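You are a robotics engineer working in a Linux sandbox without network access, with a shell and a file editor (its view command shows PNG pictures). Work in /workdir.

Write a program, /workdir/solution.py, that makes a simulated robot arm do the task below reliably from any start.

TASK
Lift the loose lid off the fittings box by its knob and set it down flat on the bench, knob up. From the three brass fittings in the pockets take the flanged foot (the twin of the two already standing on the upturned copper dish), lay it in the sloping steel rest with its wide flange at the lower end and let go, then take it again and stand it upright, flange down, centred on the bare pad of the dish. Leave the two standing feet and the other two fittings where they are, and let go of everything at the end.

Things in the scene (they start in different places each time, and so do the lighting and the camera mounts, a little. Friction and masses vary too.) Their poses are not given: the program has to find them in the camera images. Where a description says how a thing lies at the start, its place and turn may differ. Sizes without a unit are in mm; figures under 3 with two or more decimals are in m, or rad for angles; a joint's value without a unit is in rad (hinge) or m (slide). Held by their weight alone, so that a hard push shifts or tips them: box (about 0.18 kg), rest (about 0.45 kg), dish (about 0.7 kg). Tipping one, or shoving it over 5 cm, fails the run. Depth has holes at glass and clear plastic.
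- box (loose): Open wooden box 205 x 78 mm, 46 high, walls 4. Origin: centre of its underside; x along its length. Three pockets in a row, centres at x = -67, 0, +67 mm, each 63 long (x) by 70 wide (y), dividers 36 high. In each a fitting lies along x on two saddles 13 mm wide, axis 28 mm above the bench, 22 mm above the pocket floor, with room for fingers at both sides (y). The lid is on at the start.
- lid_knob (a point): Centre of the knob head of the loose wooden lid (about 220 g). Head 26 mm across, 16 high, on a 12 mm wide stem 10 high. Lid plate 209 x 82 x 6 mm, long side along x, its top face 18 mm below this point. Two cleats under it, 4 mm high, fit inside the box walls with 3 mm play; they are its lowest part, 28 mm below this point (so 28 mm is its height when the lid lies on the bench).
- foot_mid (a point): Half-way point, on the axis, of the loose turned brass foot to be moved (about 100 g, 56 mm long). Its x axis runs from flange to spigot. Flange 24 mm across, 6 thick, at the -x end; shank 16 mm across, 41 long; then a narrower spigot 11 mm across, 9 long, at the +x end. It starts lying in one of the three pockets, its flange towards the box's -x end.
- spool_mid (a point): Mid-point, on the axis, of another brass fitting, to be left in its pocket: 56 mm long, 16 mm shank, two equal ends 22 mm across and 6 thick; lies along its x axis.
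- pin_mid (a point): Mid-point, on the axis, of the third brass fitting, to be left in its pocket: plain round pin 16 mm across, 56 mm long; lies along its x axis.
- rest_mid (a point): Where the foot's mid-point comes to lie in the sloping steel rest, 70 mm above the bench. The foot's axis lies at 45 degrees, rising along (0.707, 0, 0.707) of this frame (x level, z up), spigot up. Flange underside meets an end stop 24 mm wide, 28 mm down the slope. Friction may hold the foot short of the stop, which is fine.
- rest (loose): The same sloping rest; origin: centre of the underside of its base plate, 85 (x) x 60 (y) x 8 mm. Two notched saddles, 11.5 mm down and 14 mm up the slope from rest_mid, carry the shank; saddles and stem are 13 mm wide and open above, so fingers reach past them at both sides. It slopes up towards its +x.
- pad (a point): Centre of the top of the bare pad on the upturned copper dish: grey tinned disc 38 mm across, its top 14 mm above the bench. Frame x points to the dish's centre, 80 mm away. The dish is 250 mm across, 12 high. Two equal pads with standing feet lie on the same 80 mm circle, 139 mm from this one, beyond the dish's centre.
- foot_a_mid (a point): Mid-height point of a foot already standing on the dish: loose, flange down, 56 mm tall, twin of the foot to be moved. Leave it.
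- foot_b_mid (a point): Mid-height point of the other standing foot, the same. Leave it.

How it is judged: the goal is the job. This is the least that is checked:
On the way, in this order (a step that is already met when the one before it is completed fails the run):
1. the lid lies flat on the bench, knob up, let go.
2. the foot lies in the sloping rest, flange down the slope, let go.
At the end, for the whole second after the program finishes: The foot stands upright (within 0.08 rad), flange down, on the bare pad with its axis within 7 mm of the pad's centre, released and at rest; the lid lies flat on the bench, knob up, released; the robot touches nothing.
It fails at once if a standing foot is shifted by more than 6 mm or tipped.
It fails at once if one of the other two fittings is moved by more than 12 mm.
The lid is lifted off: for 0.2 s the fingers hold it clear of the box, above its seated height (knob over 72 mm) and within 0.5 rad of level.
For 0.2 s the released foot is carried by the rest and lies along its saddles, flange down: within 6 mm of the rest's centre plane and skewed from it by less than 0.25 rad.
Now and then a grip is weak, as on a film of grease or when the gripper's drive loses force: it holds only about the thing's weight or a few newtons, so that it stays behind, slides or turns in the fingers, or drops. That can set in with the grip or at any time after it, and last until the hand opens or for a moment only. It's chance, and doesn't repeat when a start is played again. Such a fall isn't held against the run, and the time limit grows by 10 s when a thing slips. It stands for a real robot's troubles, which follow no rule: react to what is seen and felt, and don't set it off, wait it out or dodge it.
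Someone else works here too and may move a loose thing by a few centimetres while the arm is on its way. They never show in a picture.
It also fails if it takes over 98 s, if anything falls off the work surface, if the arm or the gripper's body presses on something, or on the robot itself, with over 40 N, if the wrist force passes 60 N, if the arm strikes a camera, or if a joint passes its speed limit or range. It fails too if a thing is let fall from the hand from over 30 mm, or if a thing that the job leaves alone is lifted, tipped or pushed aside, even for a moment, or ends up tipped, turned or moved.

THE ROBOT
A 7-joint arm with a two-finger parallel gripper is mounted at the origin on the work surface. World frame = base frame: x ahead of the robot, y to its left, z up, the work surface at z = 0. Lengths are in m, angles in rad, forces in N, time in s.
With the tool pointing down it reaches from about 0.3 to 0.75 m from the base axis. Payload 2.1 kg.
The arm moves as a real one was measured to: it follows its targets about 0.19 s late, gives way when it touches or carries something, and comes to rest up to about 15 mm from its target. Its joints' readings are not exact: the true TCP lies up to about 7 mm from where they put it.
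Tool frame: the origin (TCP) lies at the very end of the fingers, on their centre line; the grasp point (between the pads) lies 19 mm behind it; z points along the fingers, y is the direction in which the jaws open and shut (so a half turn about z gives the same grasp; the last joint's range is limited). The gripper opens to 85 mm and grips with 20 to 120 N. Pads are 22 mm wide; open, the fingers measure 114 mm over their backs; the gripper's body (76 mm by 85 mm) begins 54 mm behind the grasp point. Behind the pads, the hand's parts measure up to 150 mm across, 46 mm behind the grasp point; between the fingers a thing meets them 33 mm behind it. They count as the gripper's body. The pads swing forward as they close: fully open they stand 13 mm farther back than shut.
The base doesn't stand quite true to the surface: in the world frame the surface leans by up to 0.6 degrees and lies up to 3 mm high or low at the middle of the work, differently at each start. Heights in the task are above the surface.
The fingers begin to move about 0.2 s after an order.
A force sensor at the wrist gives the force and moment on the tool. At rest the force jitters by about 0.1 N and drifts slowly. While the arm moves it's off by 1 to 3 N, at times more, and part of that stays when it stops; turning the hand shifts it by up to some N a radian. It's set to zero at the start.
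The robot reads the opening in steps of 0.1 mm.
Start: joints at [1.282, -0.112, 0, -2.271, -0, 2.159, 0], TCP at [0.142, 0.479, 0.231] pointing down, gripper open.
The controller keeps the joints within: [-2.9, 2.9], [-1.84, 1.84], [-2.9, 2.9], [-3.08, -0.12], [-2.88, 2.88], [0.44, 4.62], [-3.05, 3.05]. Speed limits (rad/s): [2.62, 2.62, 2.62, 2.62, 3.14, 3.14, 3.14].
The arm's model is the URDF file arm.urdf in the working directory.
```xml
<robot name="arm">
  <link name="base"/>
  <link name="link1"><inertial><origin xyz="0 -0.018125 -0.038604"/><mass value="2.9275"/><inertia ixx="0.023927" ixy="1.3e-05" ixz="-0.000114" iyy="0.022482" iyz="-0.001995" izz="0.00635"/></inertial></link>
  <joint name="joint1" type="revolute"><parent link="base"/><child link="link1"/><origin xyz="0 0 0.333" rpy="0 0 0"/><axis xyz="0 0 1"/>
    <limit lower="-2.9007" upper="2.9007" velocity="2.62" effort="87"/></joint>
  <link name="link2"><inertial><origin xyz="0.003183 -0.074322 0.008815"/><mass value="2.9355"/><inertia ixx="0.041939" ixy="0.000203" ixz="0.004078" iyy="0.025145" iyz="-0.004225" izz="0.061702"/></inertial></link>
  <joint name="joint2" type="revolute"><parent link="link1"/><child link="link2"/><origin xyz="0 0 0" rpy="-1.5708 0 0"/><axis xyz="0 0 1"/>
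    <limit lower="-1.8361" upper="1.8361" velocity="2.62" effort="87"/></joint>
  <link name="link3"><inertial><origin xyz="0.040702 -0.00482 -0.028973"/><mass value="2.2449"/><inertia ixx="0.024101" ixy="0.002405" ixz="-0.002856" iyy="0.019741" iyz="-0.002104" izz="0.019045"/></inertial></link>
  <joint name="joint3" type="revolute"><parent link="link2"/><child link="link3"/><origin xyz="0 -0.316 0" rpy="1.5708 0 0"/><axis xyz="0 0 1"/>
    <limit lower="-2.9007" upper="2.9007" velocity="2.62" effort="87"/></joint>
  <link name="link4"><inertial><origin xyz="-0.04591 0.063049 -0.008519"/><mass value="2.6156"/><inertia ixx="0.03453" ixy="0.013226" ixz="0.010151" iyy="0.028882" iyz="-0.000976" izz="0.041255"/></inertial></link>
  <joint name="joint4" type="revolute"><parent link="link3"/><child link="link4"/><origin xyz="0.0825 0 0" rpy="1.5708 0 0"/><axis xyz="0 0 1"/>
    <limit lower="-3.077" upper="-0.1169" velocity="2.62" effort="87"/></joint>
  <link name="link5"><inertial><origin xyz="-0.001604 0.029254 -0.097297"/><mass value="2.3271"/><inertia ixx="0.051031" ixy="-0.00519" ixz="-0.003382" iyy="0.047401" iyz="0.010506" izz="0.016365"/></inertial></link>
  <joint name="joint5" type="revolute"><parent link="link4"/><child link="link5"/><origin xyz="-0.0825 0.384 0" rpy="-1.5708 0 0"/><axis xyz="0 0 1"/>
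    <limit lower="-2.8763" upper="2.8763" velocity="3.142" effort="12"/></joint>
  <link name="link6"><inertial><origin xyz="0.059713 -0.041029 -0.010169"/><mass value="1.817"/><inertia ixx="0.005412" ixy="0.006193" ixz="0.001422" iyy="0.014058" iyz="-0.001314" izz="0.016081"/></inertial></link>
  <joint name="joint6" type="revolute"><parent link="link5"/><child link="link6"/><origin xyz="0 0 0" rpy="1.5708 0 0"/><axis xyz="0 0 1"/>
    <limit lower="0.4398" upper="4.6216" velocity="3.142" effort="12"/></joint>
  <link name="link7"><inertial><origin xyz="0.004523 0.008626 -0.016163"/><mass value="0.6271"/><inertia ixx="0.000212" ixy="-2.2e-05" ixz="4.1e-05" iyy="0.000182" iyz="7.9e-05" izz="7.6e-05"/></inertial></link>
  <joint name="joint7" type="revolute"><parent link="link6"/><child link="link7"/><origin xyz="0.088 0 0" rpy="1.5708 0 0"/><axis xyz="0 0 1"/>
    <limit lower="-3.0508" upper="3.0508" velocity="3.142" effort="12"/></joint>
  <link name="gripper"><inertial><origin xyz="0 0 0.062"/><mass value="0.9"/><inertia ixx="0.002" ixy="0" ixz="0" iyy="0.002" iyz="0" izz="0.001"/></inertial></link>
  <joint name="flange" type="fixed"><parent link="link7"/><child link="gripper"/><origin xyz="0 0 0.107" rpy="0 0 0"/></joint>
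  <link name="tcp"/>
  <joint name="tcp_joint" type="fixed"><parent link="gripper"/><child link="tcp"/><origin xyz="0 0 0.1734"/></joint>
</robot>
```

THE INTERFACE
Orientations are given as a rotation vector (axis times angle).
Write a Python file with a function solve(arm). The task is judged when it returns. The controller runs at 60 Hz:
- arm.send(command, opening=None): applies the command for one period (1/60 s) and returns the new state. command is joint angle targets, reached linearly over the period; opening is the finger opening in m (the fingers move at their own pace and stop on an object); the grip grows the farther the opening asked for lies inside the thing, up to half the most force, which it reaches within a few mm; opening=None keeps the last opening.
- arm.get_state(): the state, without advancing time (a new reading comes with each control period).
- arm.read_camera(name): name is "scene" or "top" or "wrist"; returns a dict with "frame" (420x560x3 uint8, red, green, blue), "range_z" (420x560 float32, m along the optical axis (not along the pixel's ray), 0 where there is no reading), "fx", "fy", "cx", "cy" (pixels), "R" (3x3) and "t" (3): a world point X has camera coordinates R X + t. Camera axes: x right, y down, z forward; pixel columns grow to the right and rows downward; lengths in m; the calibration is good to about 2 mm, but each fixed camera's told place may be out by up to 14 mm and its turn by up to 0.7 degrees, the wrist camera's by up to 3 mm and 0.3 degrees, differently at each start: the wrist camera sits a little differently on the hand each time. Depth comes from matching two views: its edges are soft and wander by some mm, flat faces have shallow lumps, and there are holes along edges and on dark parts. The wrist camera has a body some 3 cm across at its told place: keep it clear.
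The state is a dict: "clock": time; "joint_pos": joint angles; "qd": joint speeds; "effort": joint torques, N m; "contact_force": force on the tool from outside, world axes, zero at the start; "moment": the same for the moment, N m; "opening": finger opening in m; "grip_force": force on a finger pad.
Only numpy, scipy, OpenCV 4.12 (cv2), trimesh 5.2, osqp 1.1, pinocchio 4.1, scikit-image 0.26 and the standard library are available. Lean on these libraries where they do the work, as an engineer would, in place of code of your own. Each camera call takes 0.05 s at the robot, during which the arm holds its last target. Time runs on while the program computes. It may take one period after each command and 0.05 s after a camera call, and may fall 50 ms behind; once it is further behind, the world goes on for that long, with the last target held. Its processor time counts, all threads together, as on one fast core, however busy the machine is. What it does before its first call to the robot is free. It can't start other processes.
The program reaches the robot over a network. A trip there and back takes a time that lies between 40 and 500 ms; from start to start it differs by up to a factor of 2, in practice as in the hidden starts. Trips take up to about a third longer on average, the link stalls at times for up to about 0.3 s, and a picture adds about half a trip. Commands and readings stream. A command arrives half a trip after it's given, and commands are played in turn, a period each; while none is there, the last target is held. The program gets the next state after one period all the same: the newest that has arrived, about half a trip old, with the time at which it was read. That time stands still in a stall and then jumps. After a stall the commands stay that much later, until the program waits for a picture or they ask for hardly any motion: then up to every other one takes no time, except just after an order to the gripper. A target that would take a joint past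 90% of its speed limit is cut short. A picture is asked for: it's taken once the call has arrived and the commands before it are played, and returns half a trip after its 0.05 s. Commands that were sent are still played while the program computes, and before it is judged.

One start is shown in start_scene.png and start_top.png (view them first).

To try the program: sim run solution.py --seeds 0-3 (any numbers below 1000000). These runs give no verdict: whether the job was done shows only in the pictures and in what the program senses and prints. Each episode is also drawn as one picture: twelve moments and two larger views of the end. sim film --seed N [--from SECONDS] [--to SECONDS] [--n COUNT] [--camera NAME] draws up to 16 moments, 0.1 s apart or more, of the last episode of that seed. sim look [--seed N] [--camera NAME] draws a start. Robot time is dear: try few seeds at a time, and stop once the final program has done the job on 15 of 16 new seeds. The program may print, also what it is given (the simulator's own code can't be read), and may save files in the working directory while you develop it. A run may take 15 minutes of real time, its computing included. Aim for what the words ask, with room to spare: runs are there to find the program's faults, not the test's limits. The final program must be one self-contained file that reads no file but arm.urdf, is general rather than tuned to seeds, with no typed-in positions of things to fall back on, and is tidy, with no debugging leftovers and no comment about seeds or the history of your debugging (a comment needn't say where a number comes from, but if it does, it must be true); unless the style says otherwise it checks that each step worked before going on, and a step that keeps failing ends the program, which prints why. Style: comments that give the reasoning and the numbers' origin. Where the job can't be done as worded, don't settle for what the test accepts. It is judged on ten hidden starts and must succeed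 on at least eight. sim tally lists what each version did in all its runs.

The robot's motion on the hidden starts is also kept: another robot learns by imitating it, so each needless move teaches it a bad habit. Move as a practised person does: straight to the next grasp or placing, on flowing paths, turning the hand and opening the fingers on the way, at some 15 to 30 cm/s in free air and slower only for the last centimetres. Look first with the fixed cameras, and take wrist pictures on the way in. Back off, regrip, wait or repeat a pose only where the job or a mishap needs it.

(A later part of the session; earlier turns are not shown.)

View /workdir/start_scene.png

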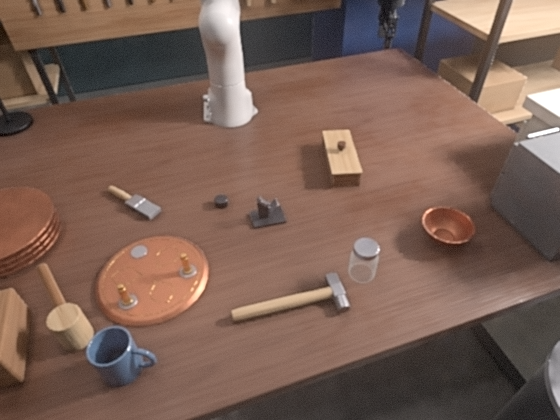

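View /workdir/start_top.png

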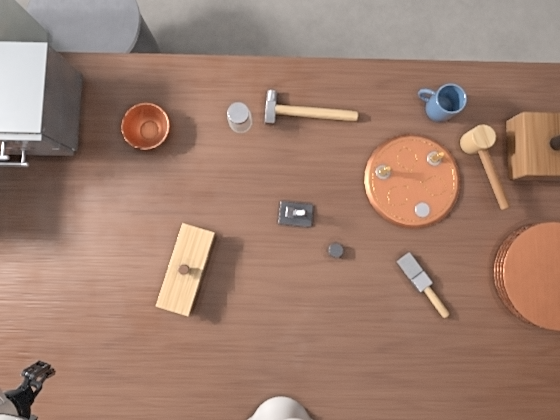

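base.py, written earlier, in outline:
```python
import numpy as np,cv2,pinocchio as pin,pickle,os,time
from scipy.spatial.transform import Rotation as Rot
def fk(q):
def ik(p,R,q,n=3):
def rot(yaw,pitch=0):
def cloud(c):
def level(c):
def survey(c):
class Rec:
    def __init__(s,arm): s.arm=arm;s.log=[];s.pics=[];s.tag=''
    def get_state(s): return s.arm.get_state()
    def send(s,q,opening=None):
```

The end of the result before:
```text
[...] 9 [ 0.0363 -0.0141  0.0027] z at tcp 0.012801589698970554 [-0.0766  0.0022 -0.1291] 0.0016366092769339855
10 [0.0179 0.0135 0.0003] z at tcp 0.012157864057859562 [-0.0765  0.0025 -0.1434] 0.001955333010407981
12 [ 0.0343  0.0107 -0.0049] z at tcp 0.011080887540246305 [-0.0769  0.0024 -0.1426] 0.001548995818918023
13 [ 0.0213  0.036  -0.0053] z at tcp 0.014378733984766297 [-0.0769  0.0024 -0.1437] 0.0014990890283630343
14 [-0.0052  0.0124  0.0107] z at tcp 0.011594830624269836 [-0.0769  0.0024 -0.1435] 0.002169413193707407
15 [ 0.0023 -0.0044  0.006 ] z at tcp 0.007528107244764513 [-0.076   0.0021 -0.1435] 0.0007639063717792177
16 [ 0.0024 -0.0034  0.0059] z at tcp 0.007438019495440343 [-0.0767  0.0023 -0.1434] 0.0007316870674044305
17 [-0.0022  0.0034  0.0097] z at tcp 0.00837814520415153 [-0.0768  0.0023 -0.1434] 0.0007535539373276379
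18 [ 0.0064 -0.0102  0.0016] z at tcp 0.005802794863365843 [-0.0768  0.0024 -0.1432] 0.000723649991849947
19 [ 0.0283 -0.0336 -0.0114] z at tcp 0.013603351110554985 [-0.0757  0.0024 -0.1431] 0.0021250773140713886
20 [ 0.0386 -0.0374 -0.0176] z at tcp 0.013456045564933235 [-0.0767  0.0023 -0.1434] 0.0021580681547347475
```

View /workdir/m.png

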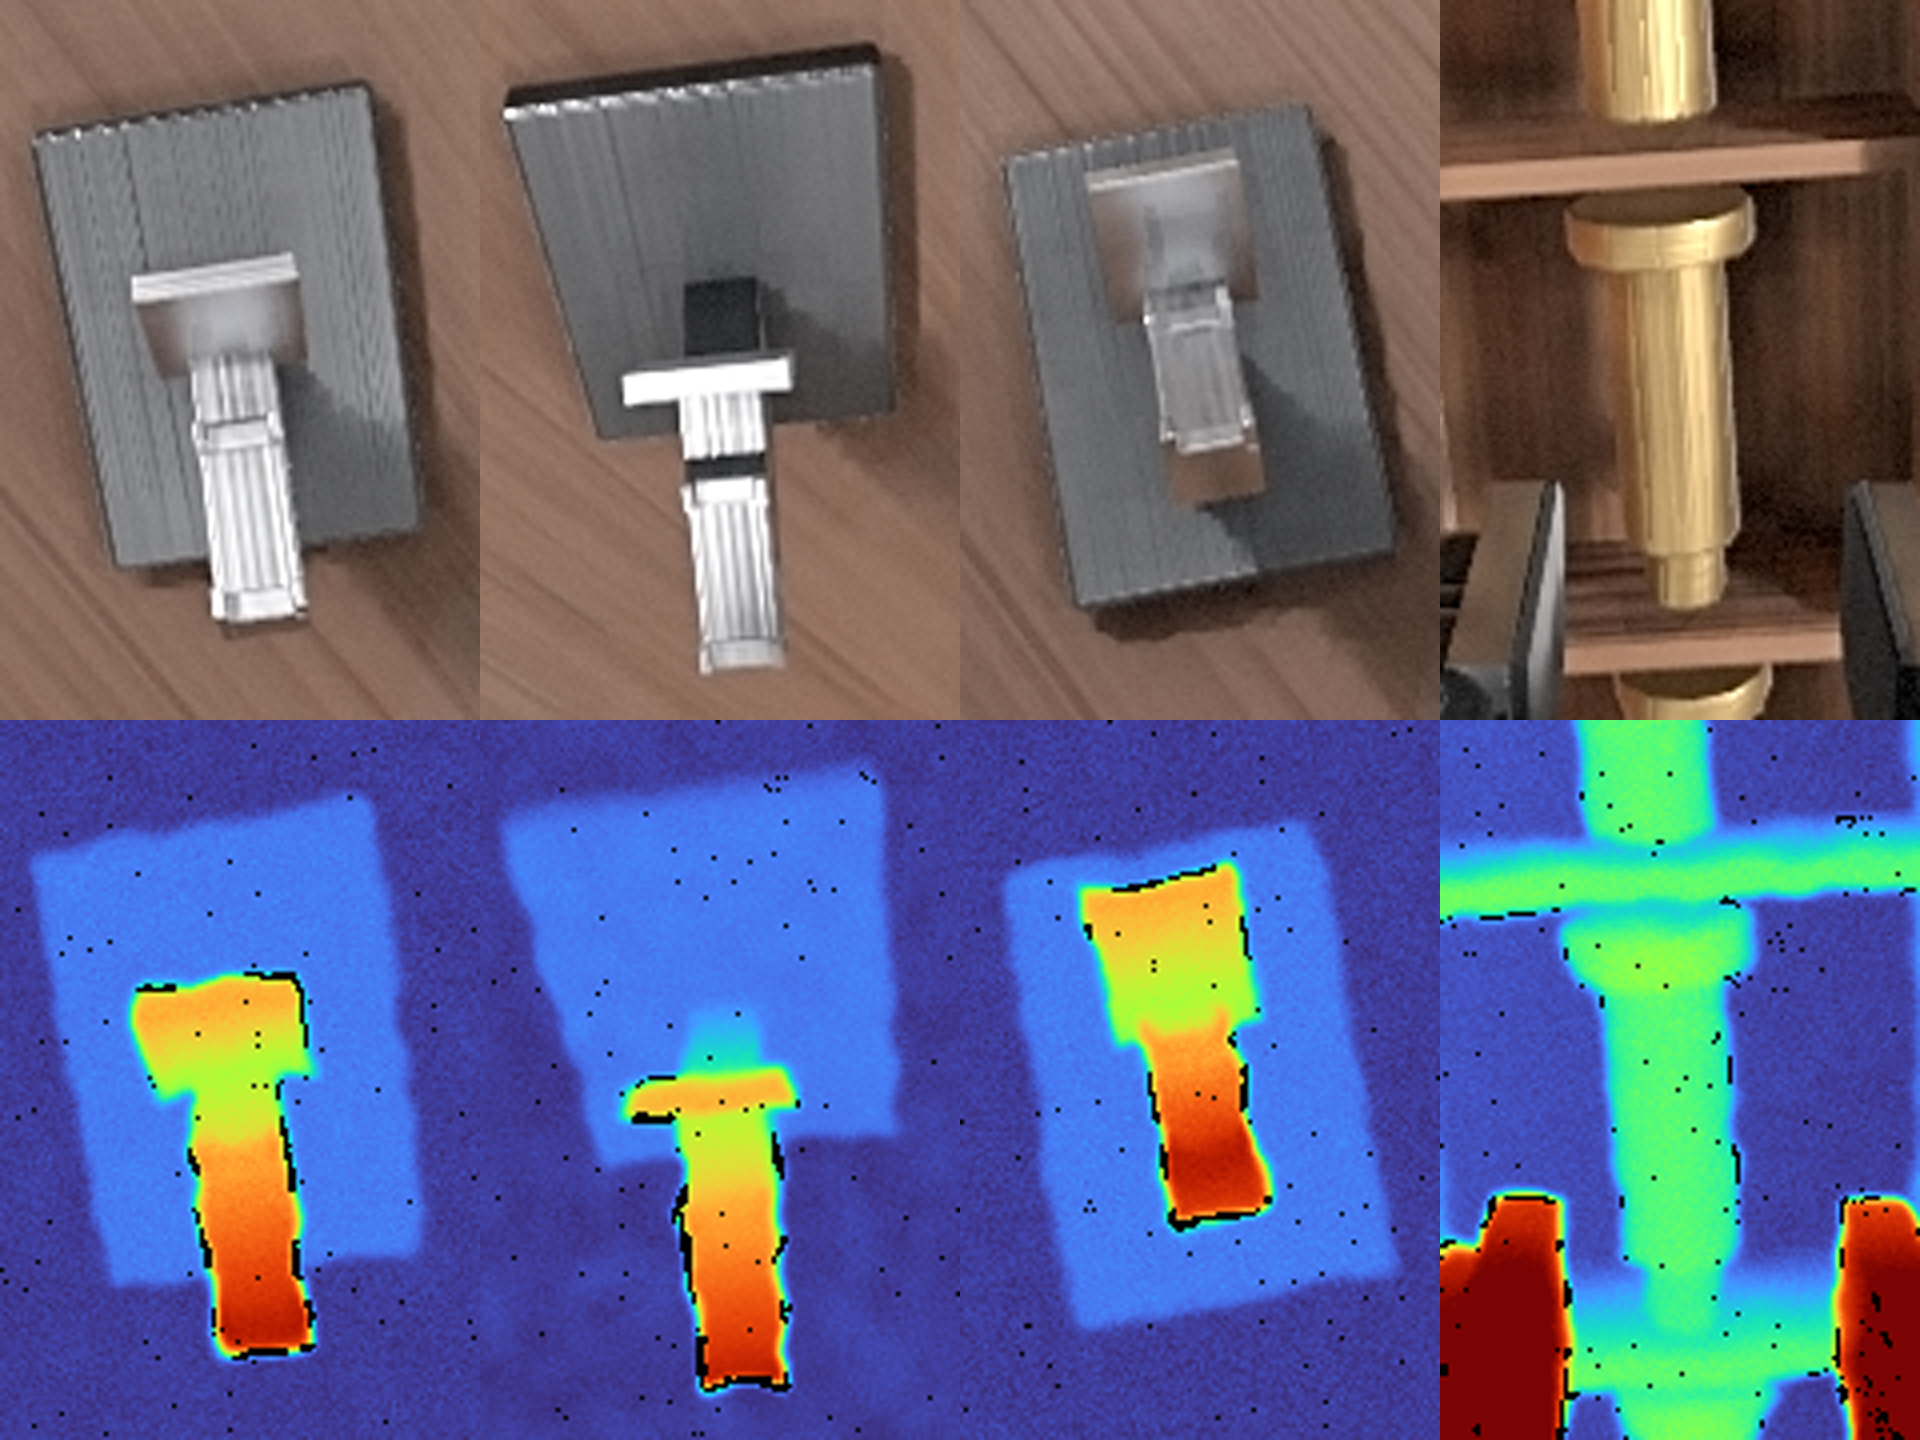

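```bash
cd /workdir; cat > t7.py <<'E'
from base import *
import glob
log,pics=pickle.load(open(glob.glob('data/e*.pkl')[0],'rb'))
im=np.full((900,1900,3),255,'u1')
for i,col in((16,(0,0,255)),(17,(0,160,0)),(18,(255,0,0))):
    c=pics[i];P,H,w=level(c);n=np.array([-w[0],-w[1],1]);
    xy=P[...,:2]-H[...,None]*n[:2]
    f=c['frame'].astype(int)
    near=(np.hypot(P[...,0]-.485,P[...,1]+.085)<.06)&(c['range_z']>.17)
    nn,L,st,_=cv2.connectedComponentsWithStats((near&(H>.005)).astype('u1'));m=L==1+st[1:,4].argmax()
    (x,y),(a,b),an=cv2.minAreaRect(xy[m&(H<.01)&(H>.007)].astype('f4'));an=np.radians(an)
    if a<b:a,b,an=b,a,an+np.pi/2
    if np.sin(an)>0:an-=np.pi
    print(x,y,a,b,an)
    d=xy[m]-[x,y];X=d@[np.cos(an),np.sin(an)];Y=d@[-np.sin(an),np.cos(an)];Z=H[m]
    print(Y[Z>.04].mean())
    for a,b,c_ in zip(X,Y,Z):
        if abs(b)<.004 or c_<.01: cv2.circle(im,(int(500+a*1e4),int(880-c_*1e4)),1,col)
        if c_>.02: cv2.circle(im,(int(1400+a*1e4),int(450-b*1e4)),1,col)
for k in range(-4,5): cv2.line(im,(500+k*100,0),(500+k*100,900),(180,)*3);cv2.line(im,(0,880-(k+4)*100),(1000,880-(k+4)*100),(180,)*3);cv2.line(im,(1000,450+k*100),(1900,450+k*100),(180,)*3);cv2.line(im,(1400+k*100,0),(1400+k*100,900),(180,)*3)
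cv2.imwrite('m.png',im)
o=[]
for n in range(4):
    c=pickle.load(open(f'data/g{n}.pkl','rb'))['wrist'];f=c['frame'][...,::-1]
    o.append(np.vstack([cv2.resize(f[260:380,a:a+90],None,fx=5,fy=5,interpolation=cv2.INTER_NEAREST) for a in(95,370)]))
cv2.imwrite('m2.png',np.hstack(o))
E
python3 t7.py
```

View /workdir/m.png

View /workdir/m2.png

```text
0.4878779947757721 -0.10077471286058426 0.08820798993110657 0.059313125908374786 -2.0188197838208723
-0.0001312039490482338
0.48961740732192993 -0.10114738345146179 0.09185890853404999 0.05871120095252991 -2.012121933679323
0.00013560892434370973
0.48586365580558777 -0.10036113858222961 0.0841360092163086 0.05905899405479431 -2.038746287466145
0.00011795503336097378
```

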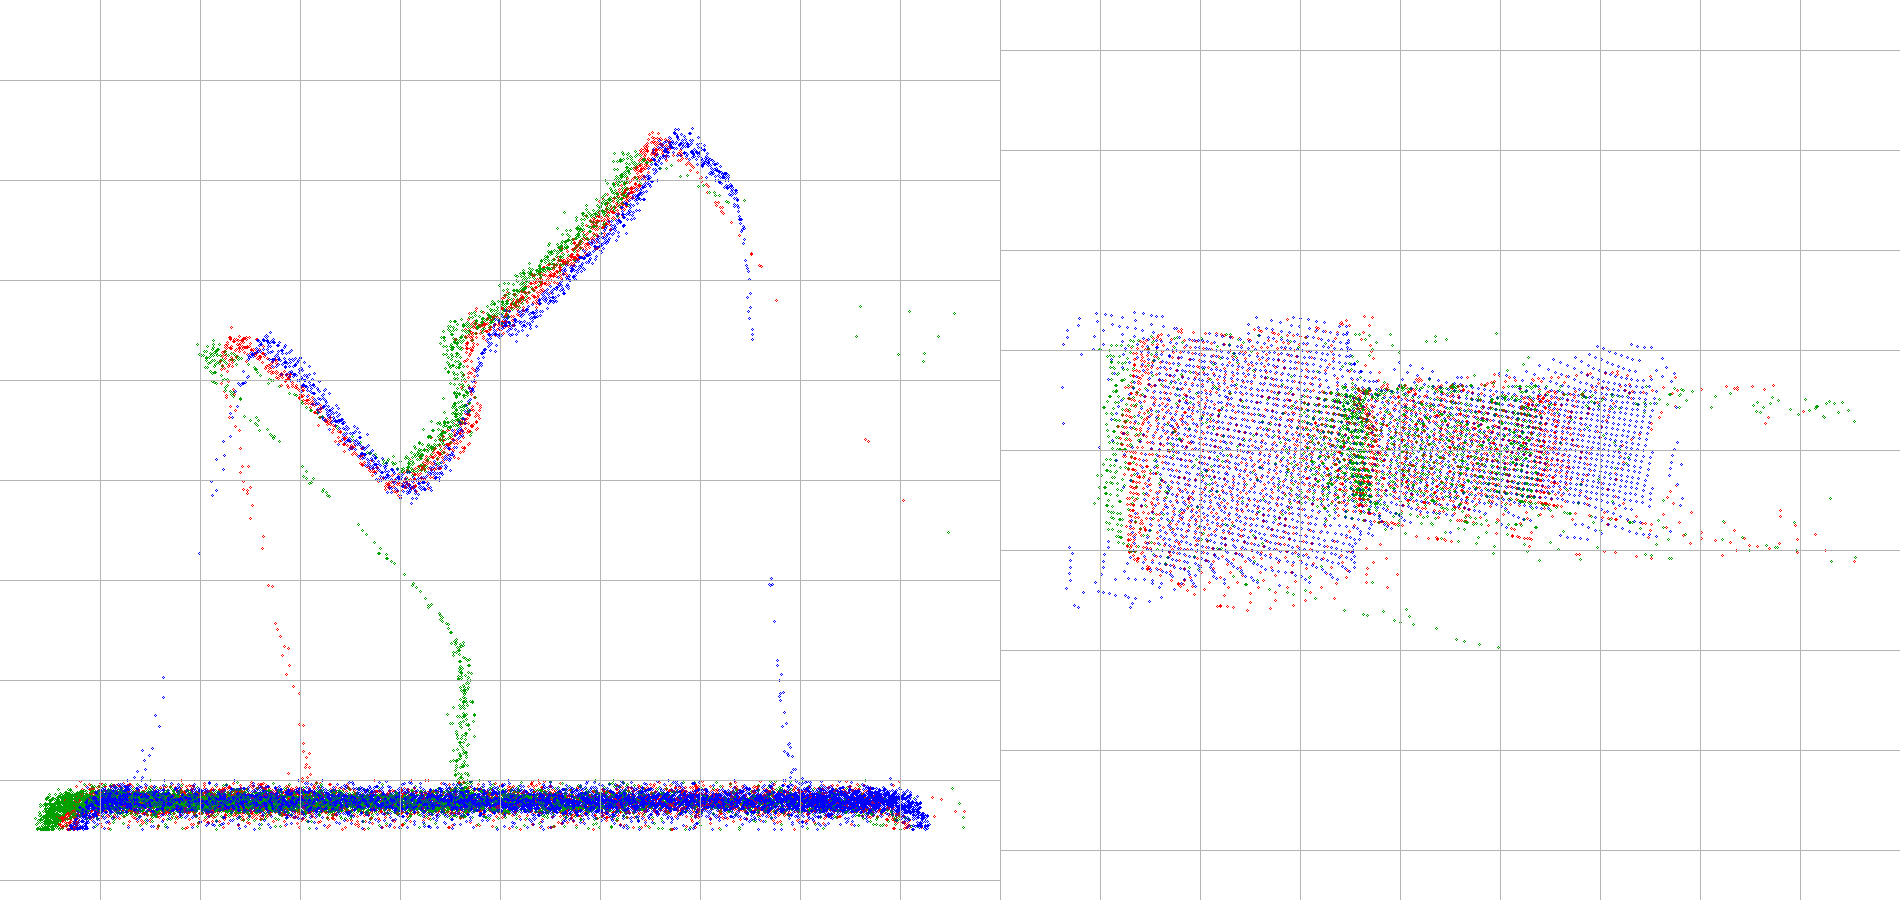

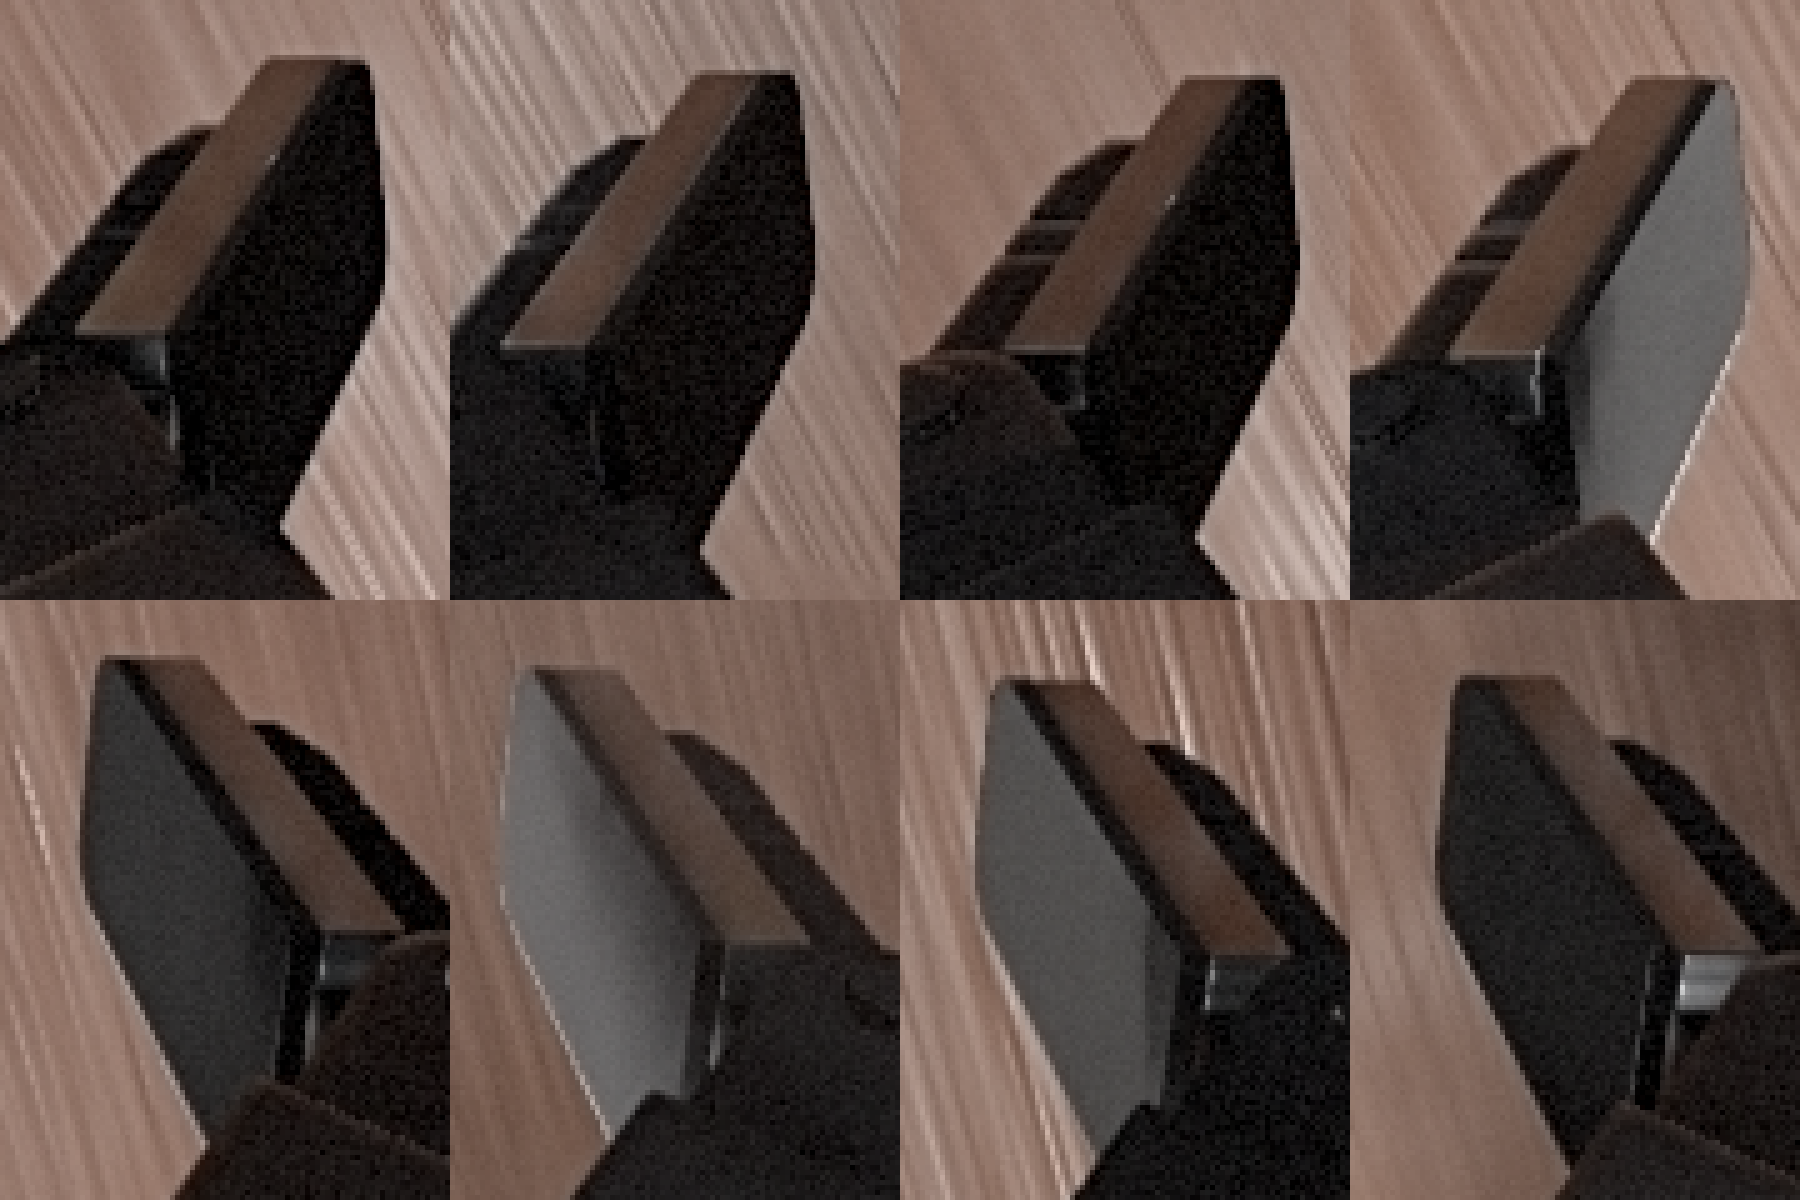

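```bash
cd /workdir; cat > t8.py <<'E'
from base import *
import glob
log,pics=pickle.load(open(glob.glob('data/e*.pkl')[0],'rb'))
o=[]
for i in (10,13,19,20):
    f=pics[i]['frame'];hsv=cv2.cvtColor(cv2.GaussianBlur(f,(3,3),0),cv2.COLOR_RGB2HSV)
    o.append(np.vstack([f[...,::-1],cv2.applyColorMap(np.clip(hsv[...,0].astype(int)*8,0,255).astype('u1'),cv2.COLORMAP_TURBO),cv2.applyColorMap(hsv[...,1],cv2.COLORMAP_TURBO)]))
cv2.imwrite('m.png',np.hstack(o))
for n in range(4):
    d=pickle.load(open(f'data/g{n}.pkl','rb'));c=d['wrist'];p,R=fk(d['s']['joint_pos'])
    T=(cloud(c)-p)@R
    z=c['range_z'];m=(z>0)&(z<.2)
    me=cv2.erode((cv2.medianBlur(m.astype('u1'),5)),np.ones((7,7)))>0
    for sg in(-1,1):
        k=me&m&(T[...,1]*sg>0)&(T[...,2]>-.045)&(abs(T[...,0])<.008)&(abs(T[...,1])<.047);print(' face y',np.median(T[k][:,1]),end='')
        k=me&m&(T[...,1]*sg>.046)&(T[...,1]*sg<.05)&(T[...,2]>-.045);print(' side x',np.median(T[k][:,0]),end='')
        k=m&(T[...,1]*sg>0)&(abs(T[...,0])<.008);print(' tip z',np.percentile(T[k][:,2],99),end='')
    print()
    c=d['top'];P,H,w=level(c);k=(P[...,0]>.62)&(P[...,0]<.8)&(abs(P[...,1]-.14)<.07);print('jar',np.nanpercentile(H[k],97))
E
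python3 t8.py
```

View /workdir/m.png

```text
 face y -0.041916508912393007 side x -0.01147394688023416 tip z -0.010461979271708955 face y 0.04352621082447481 side x -0.01195273249422311 tip z -0.01491229241805654
jar 0.09157600351437899
 face y -0.03990892066806586 side x -0.008239236719964647 tip z -0.011158791736982112 face y 0.04603100948116315 side x -0.00931922333825095 tip z -0.014023496481347974
jar 0.09023950268760254
 face y -0.04196043712810578 side x -0.009119751762340748 tip z -0.014630153975925708 face y 0.043305942740993524 side x -0.009743402142434398 tip z -0.014546779566524391
jar 0.09008298778643742
 face y -0.042714901112342094 side x -0.010018781692338084 tip z -0.014668490869663712 face y 0.04273878750904198 side x -0.010291507688626165 tip z -0.016065669248890895
jar 0.0906505445698898
```

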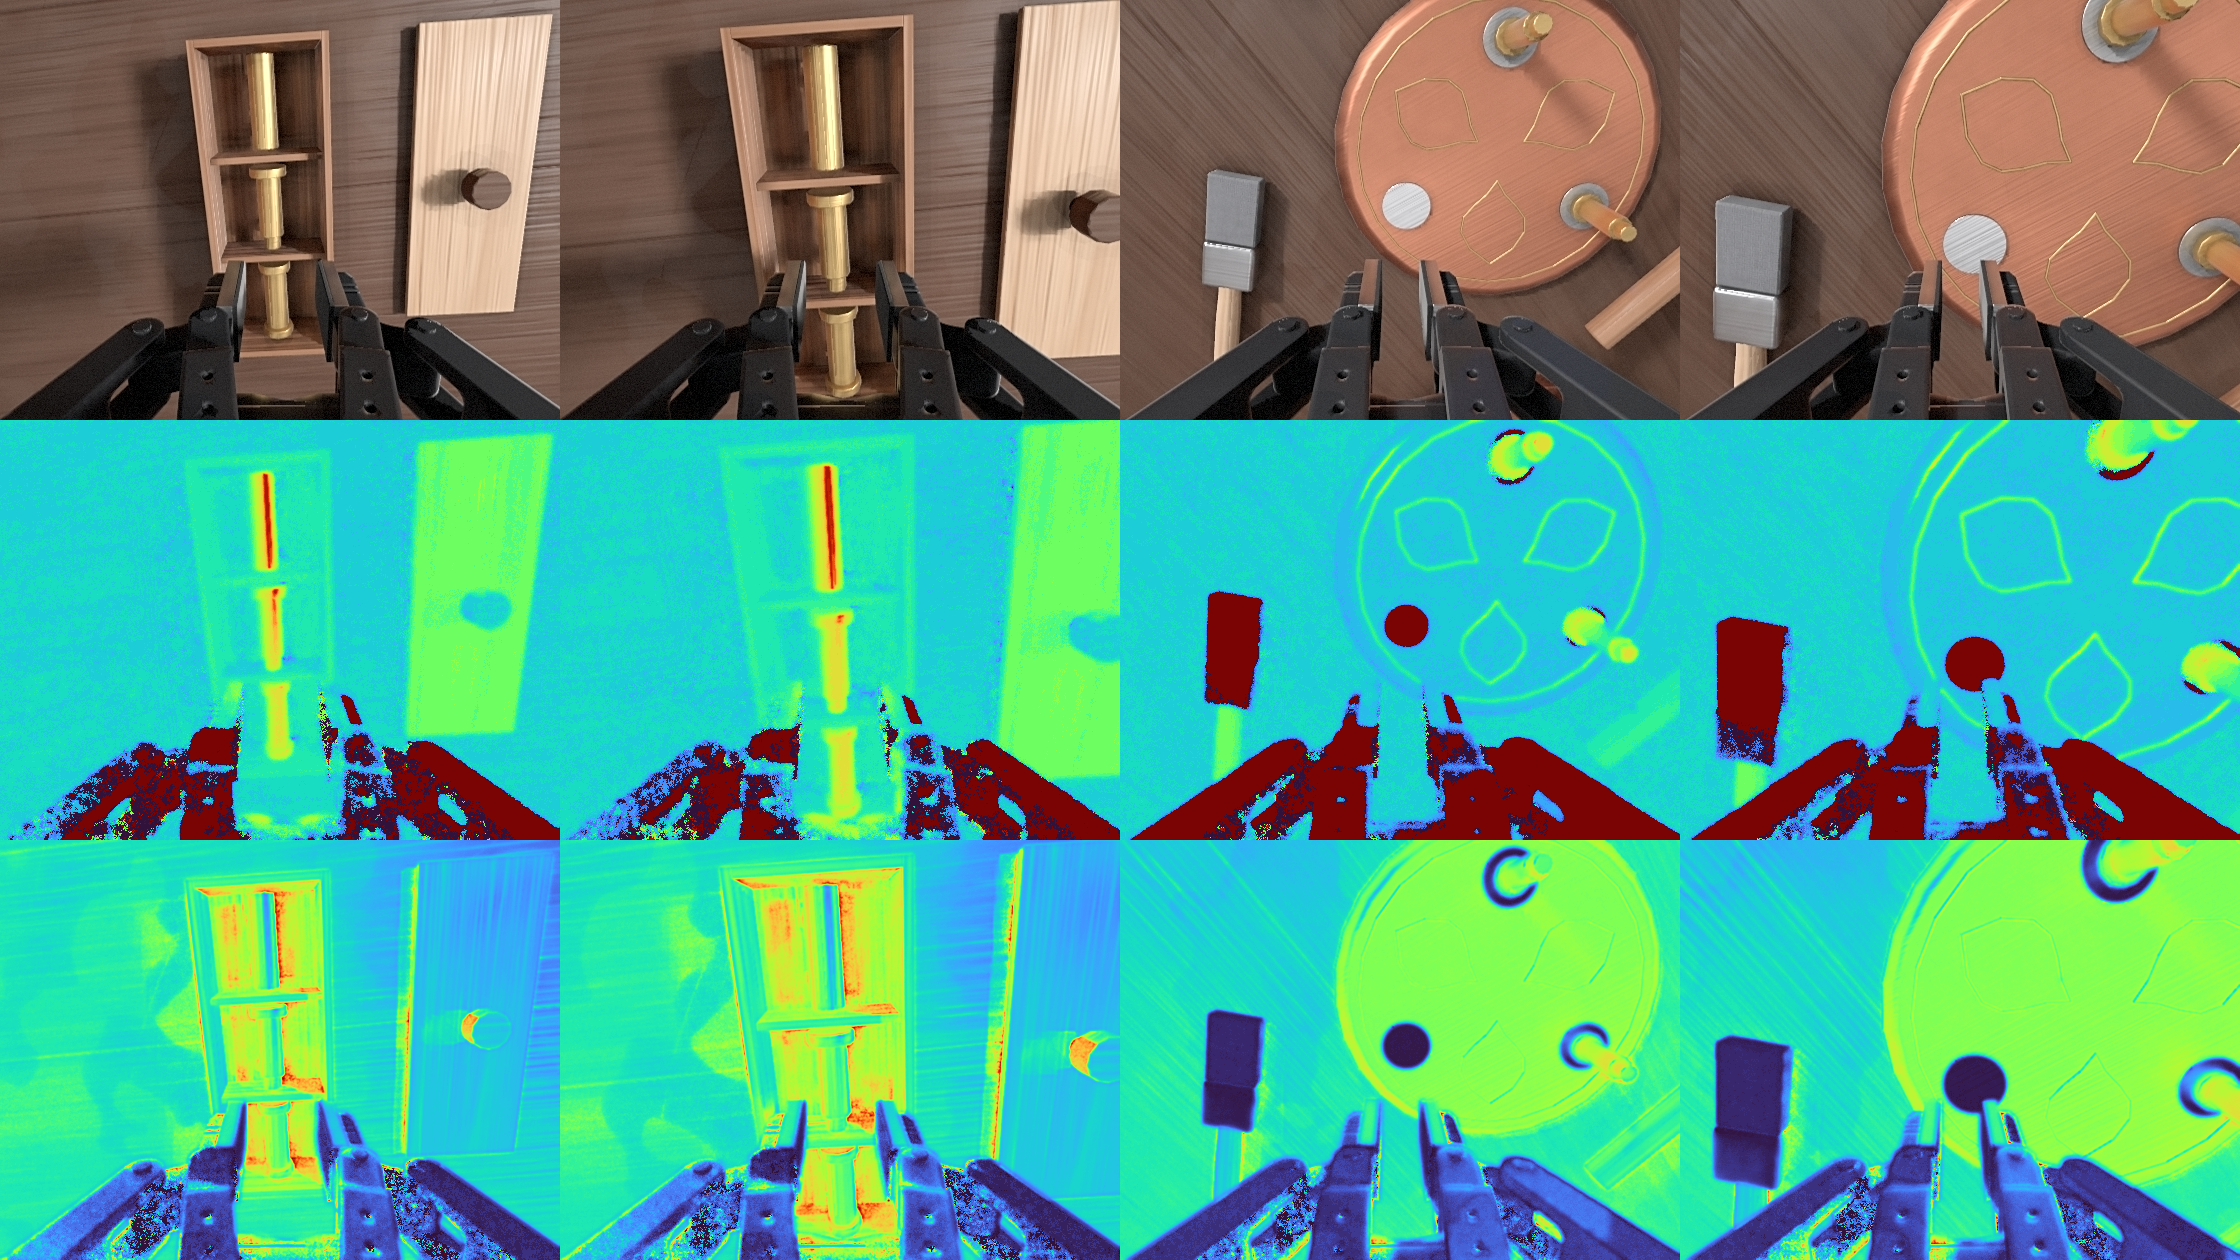

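```bash
cd /workdir; cat > t9.py <<'E'
from base import *
im=np.full((800,1600,3),255,'u1')
for n in range(4):
    d=pickle.load(open(f'data/g{n}.pkl','rb'));c=d['wrist'];p,R=fk(d['s']['joint_pos'])
    T=(cloud(c)-p)@R
    z=c['range_z'];m=(z>0)&(z<.2)
    me=cv2.erode((cv2.medianBlur(m.astype('u1'),5)),np.ones((7,7)))>0
    k=me&m&(abs(T[...,1])<.012);print('palm',np.median(T[k],0),k.sum())
    col=[(0,0,255),(0,160,0),(255,0,0),(0,0,0)][n]
    for a in T[k]: cv2.circle(im,(int(400+a[0]*1e4),int(400-(a[2]+.06)*1e4)),1,col)
    g=cv2.cvtColor(c['frame'],cv2.COLOR_RGB2GRAY).astype('f4')
    rg=c['frame'][...,0].astype('f4')
    gx=cv2.Sobel(rg,cv2.CV_32F,1,0)[290:308].mean(0) ; gx=cv2.Sobel(rg,cv2.CV_32F,1,0)
    zs=[]
    for v in range(290,308):
        def pk(a,o):
            i=a[1:-1].argmax()+1;return o+i+.5*(a[i-1]-a[i+1])/(a[i-1]-2*a[i]+a[i+1])
        l=pk(gx[v,155:185],155);r=pk(-gx[v,372:400],372)
        Z=.0854*c['fx']/(r-l);X=np.array([((l+r)/2-c['cx'])/c['fx'],(v-c['cy'])/c['fy'],1])*Z
        zs.append(((X-c['t'])@c['R']-p)@R)
    print('  tip edge',np.median(zs,0),np.std(zs,0))
cv2.imwrite('m.png',im)
E
python3 t9.py
cat > armsim.py <<'E'
from base import *
KQ=np.diag([40,30,50,25,35,25,10.]);KD=np.diag([4,6,5,5,3,2,1.]);G=M.getFrameId('gripper')
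class Sim:
    def __init__(s,seed,delay=7,var=.2):
        r=np.random.default_rng(seed);s.f=np.array([.72,1,.6,.86,.88,.59,.4])*(1+var*r.uniform(-1,1,7))
        s.b=np.array([-.1,-.8,0,.44,.05,.16,0])+var*r.uniform(-1,1,7)*[1,1.5,1,1,.4,.4,.2]
        s.q=np.array([1.282,-.112,0,-2.271,0,2.159,0]);s.v=np.zeros(7);s.c=[s.q.copy()]*delay;s.t=0;s.fr=np.zeros(7);s.D=M.createData();s.op=.085
    def get_state(s): return dict(clock=s.t,joint_pos=s.q.copy(),qd=s.v.copy(),contact_force=np.zeros(3),opening=s.op,grip_force=0)
    def send(s,q,opening=None):
        s.c.append(np.array(q));c=s.c.pop(0);h=1/240
        J=pin.computeFrameJacobian(M,s.D,s.q,G,pin.LOCAL_WORLD_ALIGNED);K=J.T@np.diag([400]*3+[15]*3)@J+KQ;B=J.T@np.diag([37]*3+[2]*3)@J+KD+np.diag([.4,.4,.4,.1,.1,0,0])
        Mm=pin.crba(M,s.D,s.q);Mm=np.triu(Mm)+np.triu(Mm,1).T+np.diag([.25,.25,.15,.12,.08,.04,.04]);Ai=np.linalg.inv(Mm+h*B)
        for _ in range(4):
            v=Ai@(Mm@s.v+h*(K@(c-s.q)-s.b-s.fr))
            for it in range(4):
                for j in range(7):
                    n=np.clip(s.fr[j]+v[j]/(h*Ai[j,j]),-s.f[j],s.f[j]);v-=Ai[:,j]*h*(n-s.fr[j]);s.fr[j]=n
            s.v=v;s.q=s.q+h*v
        s.t+=1/60;return s.get_state()
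E
```

View /workdir/m.png

```text
palm [-0.0117  0.0017 -0.0813] 1675
  tip edge [ 0.0022  0.0009 -0.0156] [0.0023 0.     0.0001]
palm [-0.0098 -0.0004 -0.0797] 2245
  tip edge [ 0.0016  0.0027 -0.0156] [0.0038 0.0015 0.0043]
palm [-0.0093  0.0006 -0.0798] 1203
  tip edge [ 0.0032  0.0006 -0.0138] [0.0024 0.     0.0001]
palm [-0.0098 -0.0017 -0.0801] 1849
  tip edge [-0.0036  0.0025 -0.0221] [0.0047 0.0016 0.0045]
```

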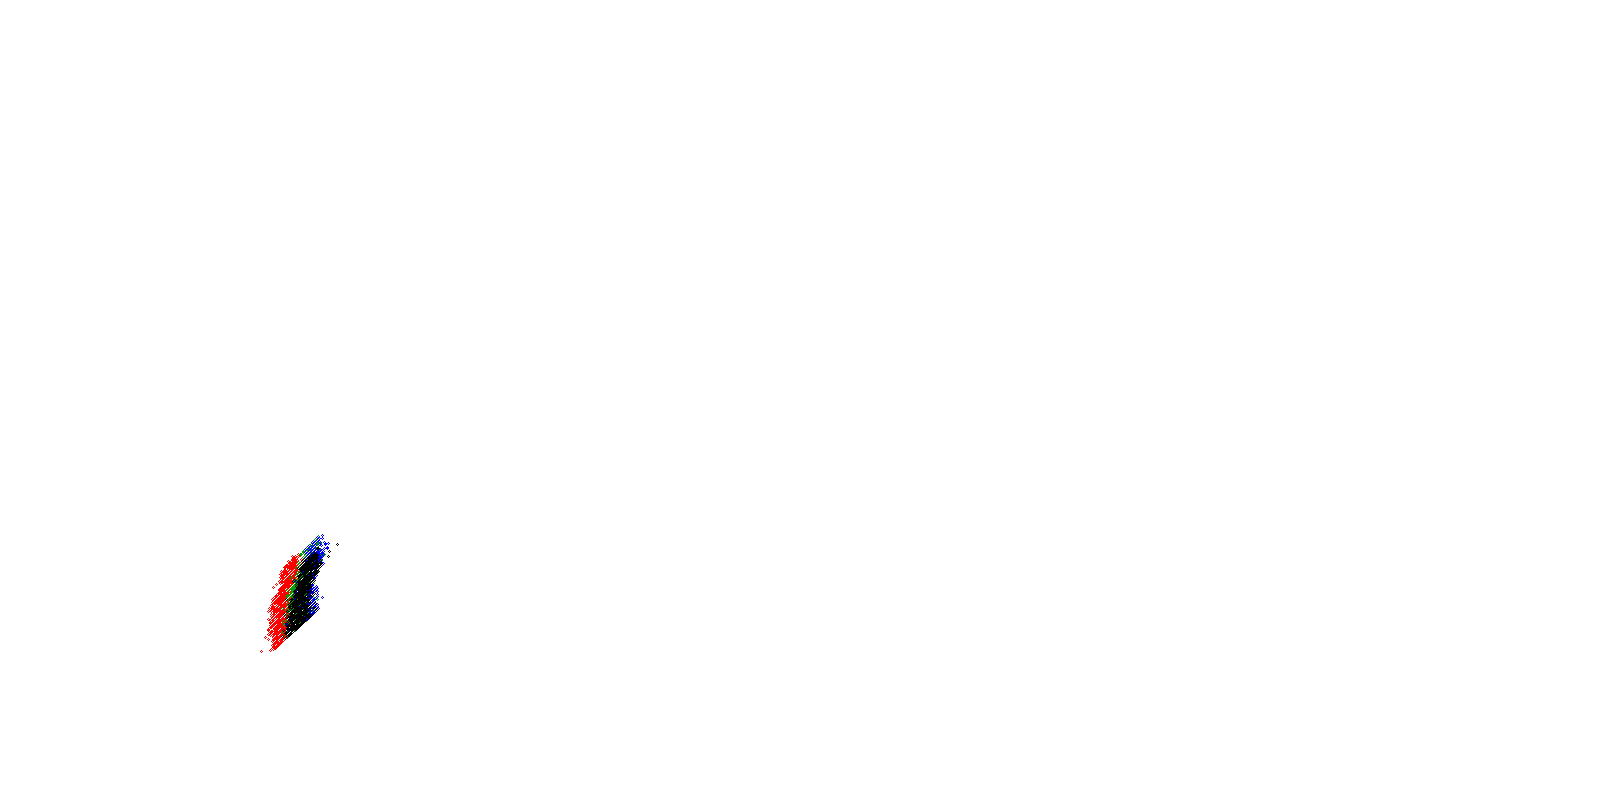

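```bash
cd /workdir; cat > solution.py <<'E'
"""Take the lid off the fittings box, lay the flanged foot in the sloping rest, then stand it on the pad.

The top camera says roughly where things are. Each grasp and placing is then aimed with the wrist
camera on the way in, which cancels the joints' reading errors and notices things that were moved.

Lying in the box, the foot has to turn a quarter turn to stand. Each of the two grips does half of
that, and each is taken leaning one way and let go leaning the other, so the hand stays within about
25 degrees of upright and above the clutter.

Units are m, rad, N and s. Sizes of things come from the task description unless a comment says
otherwise. A pose is (x, y, z, yaw, pitch, roll) of the TCP, see rotation().
"""
from collections import deque, namedtuple

import cv2
import numpy as np
import pinocchio as pin
from scipy.optimize import least_squares

DT = 1 / 60
UP = np.array([0.0, 0.0, 1.0])

FAST, BRISK, SLOW = 0.27, 0.13, 0.05  # free air, next to things, the last centimetres
YAW_RATE, TILT_RATE = 1.3, 0.8        # keep the wrist joints well under their speed limit
TRIES = 4                             # attempts at a step before the program gives up

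LID_SIZE = np.array([0.209, 0.082])
KNOB_OVER_PLATE = 0.018
KNOB_OVER_CLEATS = 0.028
LID_WEIGHT, FOOT_WEIGHT = 2.2, 1.0
FOOT_HALF = 0.028
# Flange, shank and spigot as (from, to, radius) along the foot's axis.
FOOT_PARTS = np.array([[-0.028, -0.022, 0.012], [-0.028, 0.019, 0.008], [-0.028, 0.028, 0.0055]])
REST_HEIGHT, REST_SLOPE = 0.070, np.pi / 4
PAD_RADIUS, PAD_HEIGHT, PAD_CIRCLE = 0.019, 0.014, 0.080

Foot = namedtuple("Foot", "mid axis")       # the axis runs from flange to spigot
Lid = namedtuple("Lid", "knob normal yaw")
Rest = namedtuple("Rest", "mid yaw")        # it slopes up towards yaw


class Mishap(Exception):
    """An attempt failed in a way that another attempt may put right."""


class GiveUp(Exception):
    """The job can't go on."""


# ---------------------------------------------------------------- geometry

def unit(v):
    return v / np.linalg.norm(v)


def wrap(angle, period=2 * np.pi):
    return (angle + period / 2) % period - period / 2


def direction(yaw, elevation=0.0):
    return np.array([np.cos(yaw) * np.cos(elevation), np.sin(yaw) * np.cos(elevation), np.sin(elevation)])


def bearing(v):
    return np.arctan2(v[1], v[0])


def angle_between(a, b):
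    return np.arccos(np.clip(a @ b, -1, 1))


def rotation(pose):
    """Tool axes of a pose. Tool x points along yaw, and a positive pitch swings the fingers that way."""
    return pin.rpy.rpyToMatrix(np.pi + pose[5], -pose[4], pose[3])


def shifted(pose, offset):
    return np.r_[pose[:3] + offset, pose[3:]]


def backed_off(pose, distance):
    return shifted(pose, -distance * rotation(pose)[:, 2])


def pose_holding(tool_point, world_point, yaw, pitch, roll=0.0):
    """The pose with the given angles that puts a point of the tool frame on a point of the world."""
    pose = np.r_[world_point, yaw, pitch, roll]
    return shifted(pose, -rotation(pose) @ tool_point)


def nearest_yaw(yaw, place, current, period=2 * np.pi):
    """The equivalent of yaw closest to the current one that the last joint can reach at that place.

    With the tool down, the last joint's angle is the place's bearing minus the yaw.
    """
    options = yaw + period * np.arange(-4, 5)
    beyond = np.maximum(abs(options - bearing(place)) - 2.7, 0)
    return options[np.argmin(abs(options - current) + 100 * beyond)]


def box_distance(points, low, high):
    """Signed distance of points from an axis-aligned box, in any number of dimensions."""
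    excess = np.maximum(low - points, points - high)
    return np.sqrt((np.maximum(excess, 0) ** 2).sum(-1)) + np.minimum(excess.max(-1), 0)


def thin(points, count):
    return points[::max(1, len(points) // count)]


def robust_fit(distances, start, tolerance):
    """Parameters that bring the distances to zero; those far over the tolerance count little."""
    def residuals(x):
        return np.arcsinh(distances(x) / tolerance)
    step = 1e-5 * np.eye(len(start))

    def jacobian(x):
        here = residuals(x)
        return np.column_stack([(residuals(x + s) - here) / 1e-5 for s in step])
    return least_squares(residuals, start, jacobian, method="lm", ftol=2e-3, max_nfev=12).x


def fit_plane(points, max_tilt, lowest=False):
    """RANSAC plane as (point, upward normal). With lowest, points under the plane count against it."""
    points = thin(points, 900)
    if len(points) < 30:
        return None
    a, b, c = points[np.random.default_rng(0).integers(len(points), size=(3, 120))]
    normals = np.cross(b - a, c - a) + 1e-12
    normals *= np.sign(normals[:, 2:]) / np.linalg.norm(normals, axis=1, keepdims=True)
    over = points @ normals.T - (a * normals).sum(1)
    score = (abs(over) < 0.0015).sum(0) - 4 * lowest * (over < -0.004).sum(0)
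    best = np.argmax(np.where(normals[:, 2] > np.cos(max_tilt), score, -np.inf))
    origin, normal = a[best], normals[best]
    for _ in range(2):
        inliers = points[abs((points - origin) @ normal) < 0.002]
        origin = inliers.mean(0)
        normal = np.linalg.eigh(np.cov(inliers.T))[1][:, 0]
    return origin, normal * np.sign(normal[2])


def blobs(mask, min_area):
    """Masks of the connected parts of a mask, largest first."""
    _, labels, stats, _ = cv2.connectedComponentsWithStats(mask.astype(np.uint8))
    areas = stats[1:, cv2.CC_STAT_AREA]
    return [labels == i + 1 for i in np.argsort(-areas) if areas[i] >= min_area]


def grow(mask, size):
    return cv2.dilate(mask.astype(np.uint8), np.ones((size, size), np.uint8)) > 0


def shrink(mask, size):
    return ~grow(~mask, size)


def rectangle(xy):
    """Centre, length, width and direction of the long side of the smallest rectangle round points."""
    centre, (a, b), degrees = cv2.minAreaRect(np.ascontiguousarray(xy, np.float32))
    return np.array(centre), max(a, b), min(a, b), np.radians(degrees) + (np.pi / 2 if a < b else 0)


# ---------------------------------------------------------------- the arm

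class Robot:
    """Streams smooth Cartesian motion to the arm and makes up for its joint friction."""

    # The arm's servo, fitted to logged joint torques: a spring at the flange plus one in each joint,
    # against dry friction and a steady load that its gravity compensation misses.
    FLANGE_STIFFNESS = np.diag([400.0, 400, 400, 15, 15, 15])
    JOINT_STIFFNESS = np.diag([40.0, 30, 50, 25, 35, 25, 10])
    FRICTION = np.array([0.72, 1.0, 0.6, 0.86, 0.88, 0.59, 0.40])
    LOAD = np.array([-0.1, -0.8, 0.0, 0.44, 0.05, 0.16, 0.0])

    # Straight legs are averaged over this window, which rounds corners and eases starts and stops.
    BLEND = np.sin(np.pi * (np.arange(28) + 0.5) / 28)
    BLEND /= BLEND.sum()

    def __init__(self, arm):
        self.model = pin.buildModelFromUrdf("arm.urdf")
        self.data = self.model.createData()
        self.tcp, self.flange = self.model.getFrameId("tcp"), self.model.getFrameId("gripper")
        self.low = self.model.lowerPositionLimit + 0.08
        self.high = self.model.upperPositionLimit - 0.08
        self.arm = arm
        self.state = arm.get_state()
        self.q = np.array(self.state["joint_pos"])
        position, axes = self.fk(self.q)
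        self.goal = np.r_[position, bearing(axes[:, 0]), 0, 0]
        self.pose = self.goal.copy()
        self.legs = deque([self.goal] * len(self.BLEND), len(self.BLEND))
        self.recent = deque([self.q] * 45, 45)
        self.forces = deque([np.zeros(3)] * 4, 4)
        self.sliding = np.zeros(7)   # side of its friction band on which each joint is pushed, -1 to 1
        self.trim = np.zeros(7)      # integrated joint error
        self.lead = np.zeros(7)      # joint target minus wanted joint angle
        self.opening = 0.085
        self.weight = 0.0            # of what the hand carries
        self.empty_below = None      # while carrying: a smaller opening means that the thing is gone
        self.free = True             # errors are integrated only while nothing holds the hand back

    def fk(self, q):
        pin.framesForwardKinematics(self.model, self.data, np.asarray(q))
        frame = self.data.oMf[self.tcp]
        return frame.translation.copy(), frame.rotation.copy()

    def jacobian(self, q, frame):
        return pin.computeFrameJacobian(self.model, self.data, q, frame, pin.LOCAL_WORLD_ALIGNED)

    def ik(self, pose):
        """Damped least squares from the last solution; the spare joint centres the elbow while moving."""
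        q, axes = self.q, rotation(pose)
        for _ in range(2):
            position, now = self.fk(q)
            error = np.r_[pose[:3] - position, pin.log3(axes @ now.T)]
            jac = self.jacobian(q, self.tcp)
            inverse = jac.T @ np.linalg.inv(jac @ jac.T + 1e-4 * np.eye(6))
            pull = np.zeros(7)
            pull[2] = -8 * q[2] * np.linalg.norm(error[:3])
            q = np.clip(q + inverse @ (error - jac @ pull) + pull, self.low, self.high)
        return self.q + (q - self.q) * min(1, 1.8 * DT / (abs(q - self.q).max() + 1e-12))

    @property
    def position(self):
        return self.fk(self.state["joint_pos"])[0]

    @property
    def force(self):
        return np.mean(self.forces, 0)

    def tick(self):
        """One control period towards self.goal."""
        self.legs.append(self.goal)
        self.pose = self.BLEND @ np.array(self.legs)
        q = self.ik(self.pose)
        step, self.q = q - self.q, q
        self.recent.append(q)

        # The reading trails the command by a delay that varies, so it is compared with the nearest
        # point of the recent path (at least 0.2 s old): that leaves the error across the path.
        errors = np.array(self.recent)[:-12] - self.state["joint_pos"]
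        error = errors[np.argmin((errors ** 2).sum(1))]
        if not self.free or abs(step).max() > 0.5 * DT:
            error = np.zeros(7)
        self.trim = np.clip(self.trim + 1.2 * DT * error, -0.012, 0.012)
        self.sliding = np.clip(self.sliding + step / 0.001 + DT * np.clip(error / 0.0015, -4, 4), -1, 1)

        jac = self.jacobian(q, self.flange)
        torque = 0.9 * self.FRICTION * self.sliding + self.LOAD + jac[2] * self.weight
        stiffness = jac.T @ self.FLANGE_STIFFNESS @ jac + self.JOINT_STIFFNESS
        self.lead += 0.25 * (np.linalg.solve(stiffness, torque) + self.trim - self.lead)
        self.state = self.arm.send(q + self.lead, self.opening)
        self.forces.append(np.array(self.state["contact_force"]))
        if self.empty_below and self.state["opening"] < self.empty_below:
            self.weight, self.empty_below = 0.0, None
            raise Mishap("it slipped out of the fingers")

    def leg(self, pose, speed):
        """Goals, one per period, on a straight line from the present goal to the pose."""
        start, change = self.goal, pose - self.goal
        time = max(np.linalg.norm(change[:3]) / speed, abs(change[3]) / YAW_RATE, abs(change[4:]).max() / TILT_RATE)
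        count = int(np.ceil(time / DT))
        return [start + change * (i + 1) / count for i in range(count)]

    def move(self, pose, speed=FAST):
        """Head for the pose. It returns with the arm still under way, so the next move flows on."""
        for self.goal in self.leg(pose, speed):
            self.tick()

    def wait(self, time):
        for _ in range(round(time / DT)):
            self.tick()

    def slow_down(self):
        """Run out most of the blend, so that the targets are nearly still when a picture holds them."""
        self.wait(0.8 * len(self.BLEND) * DT)

    def arrive(self, pose, speed, tolerance, max_force):
        """Move to the pose and see the arm get there. Stops and returns False if it meets something."""
        unloaded = self.force
        ahead = unit(pose[:3] - self.pose[:3] + 1e-9)
        goals = self.leg(pose, speed)
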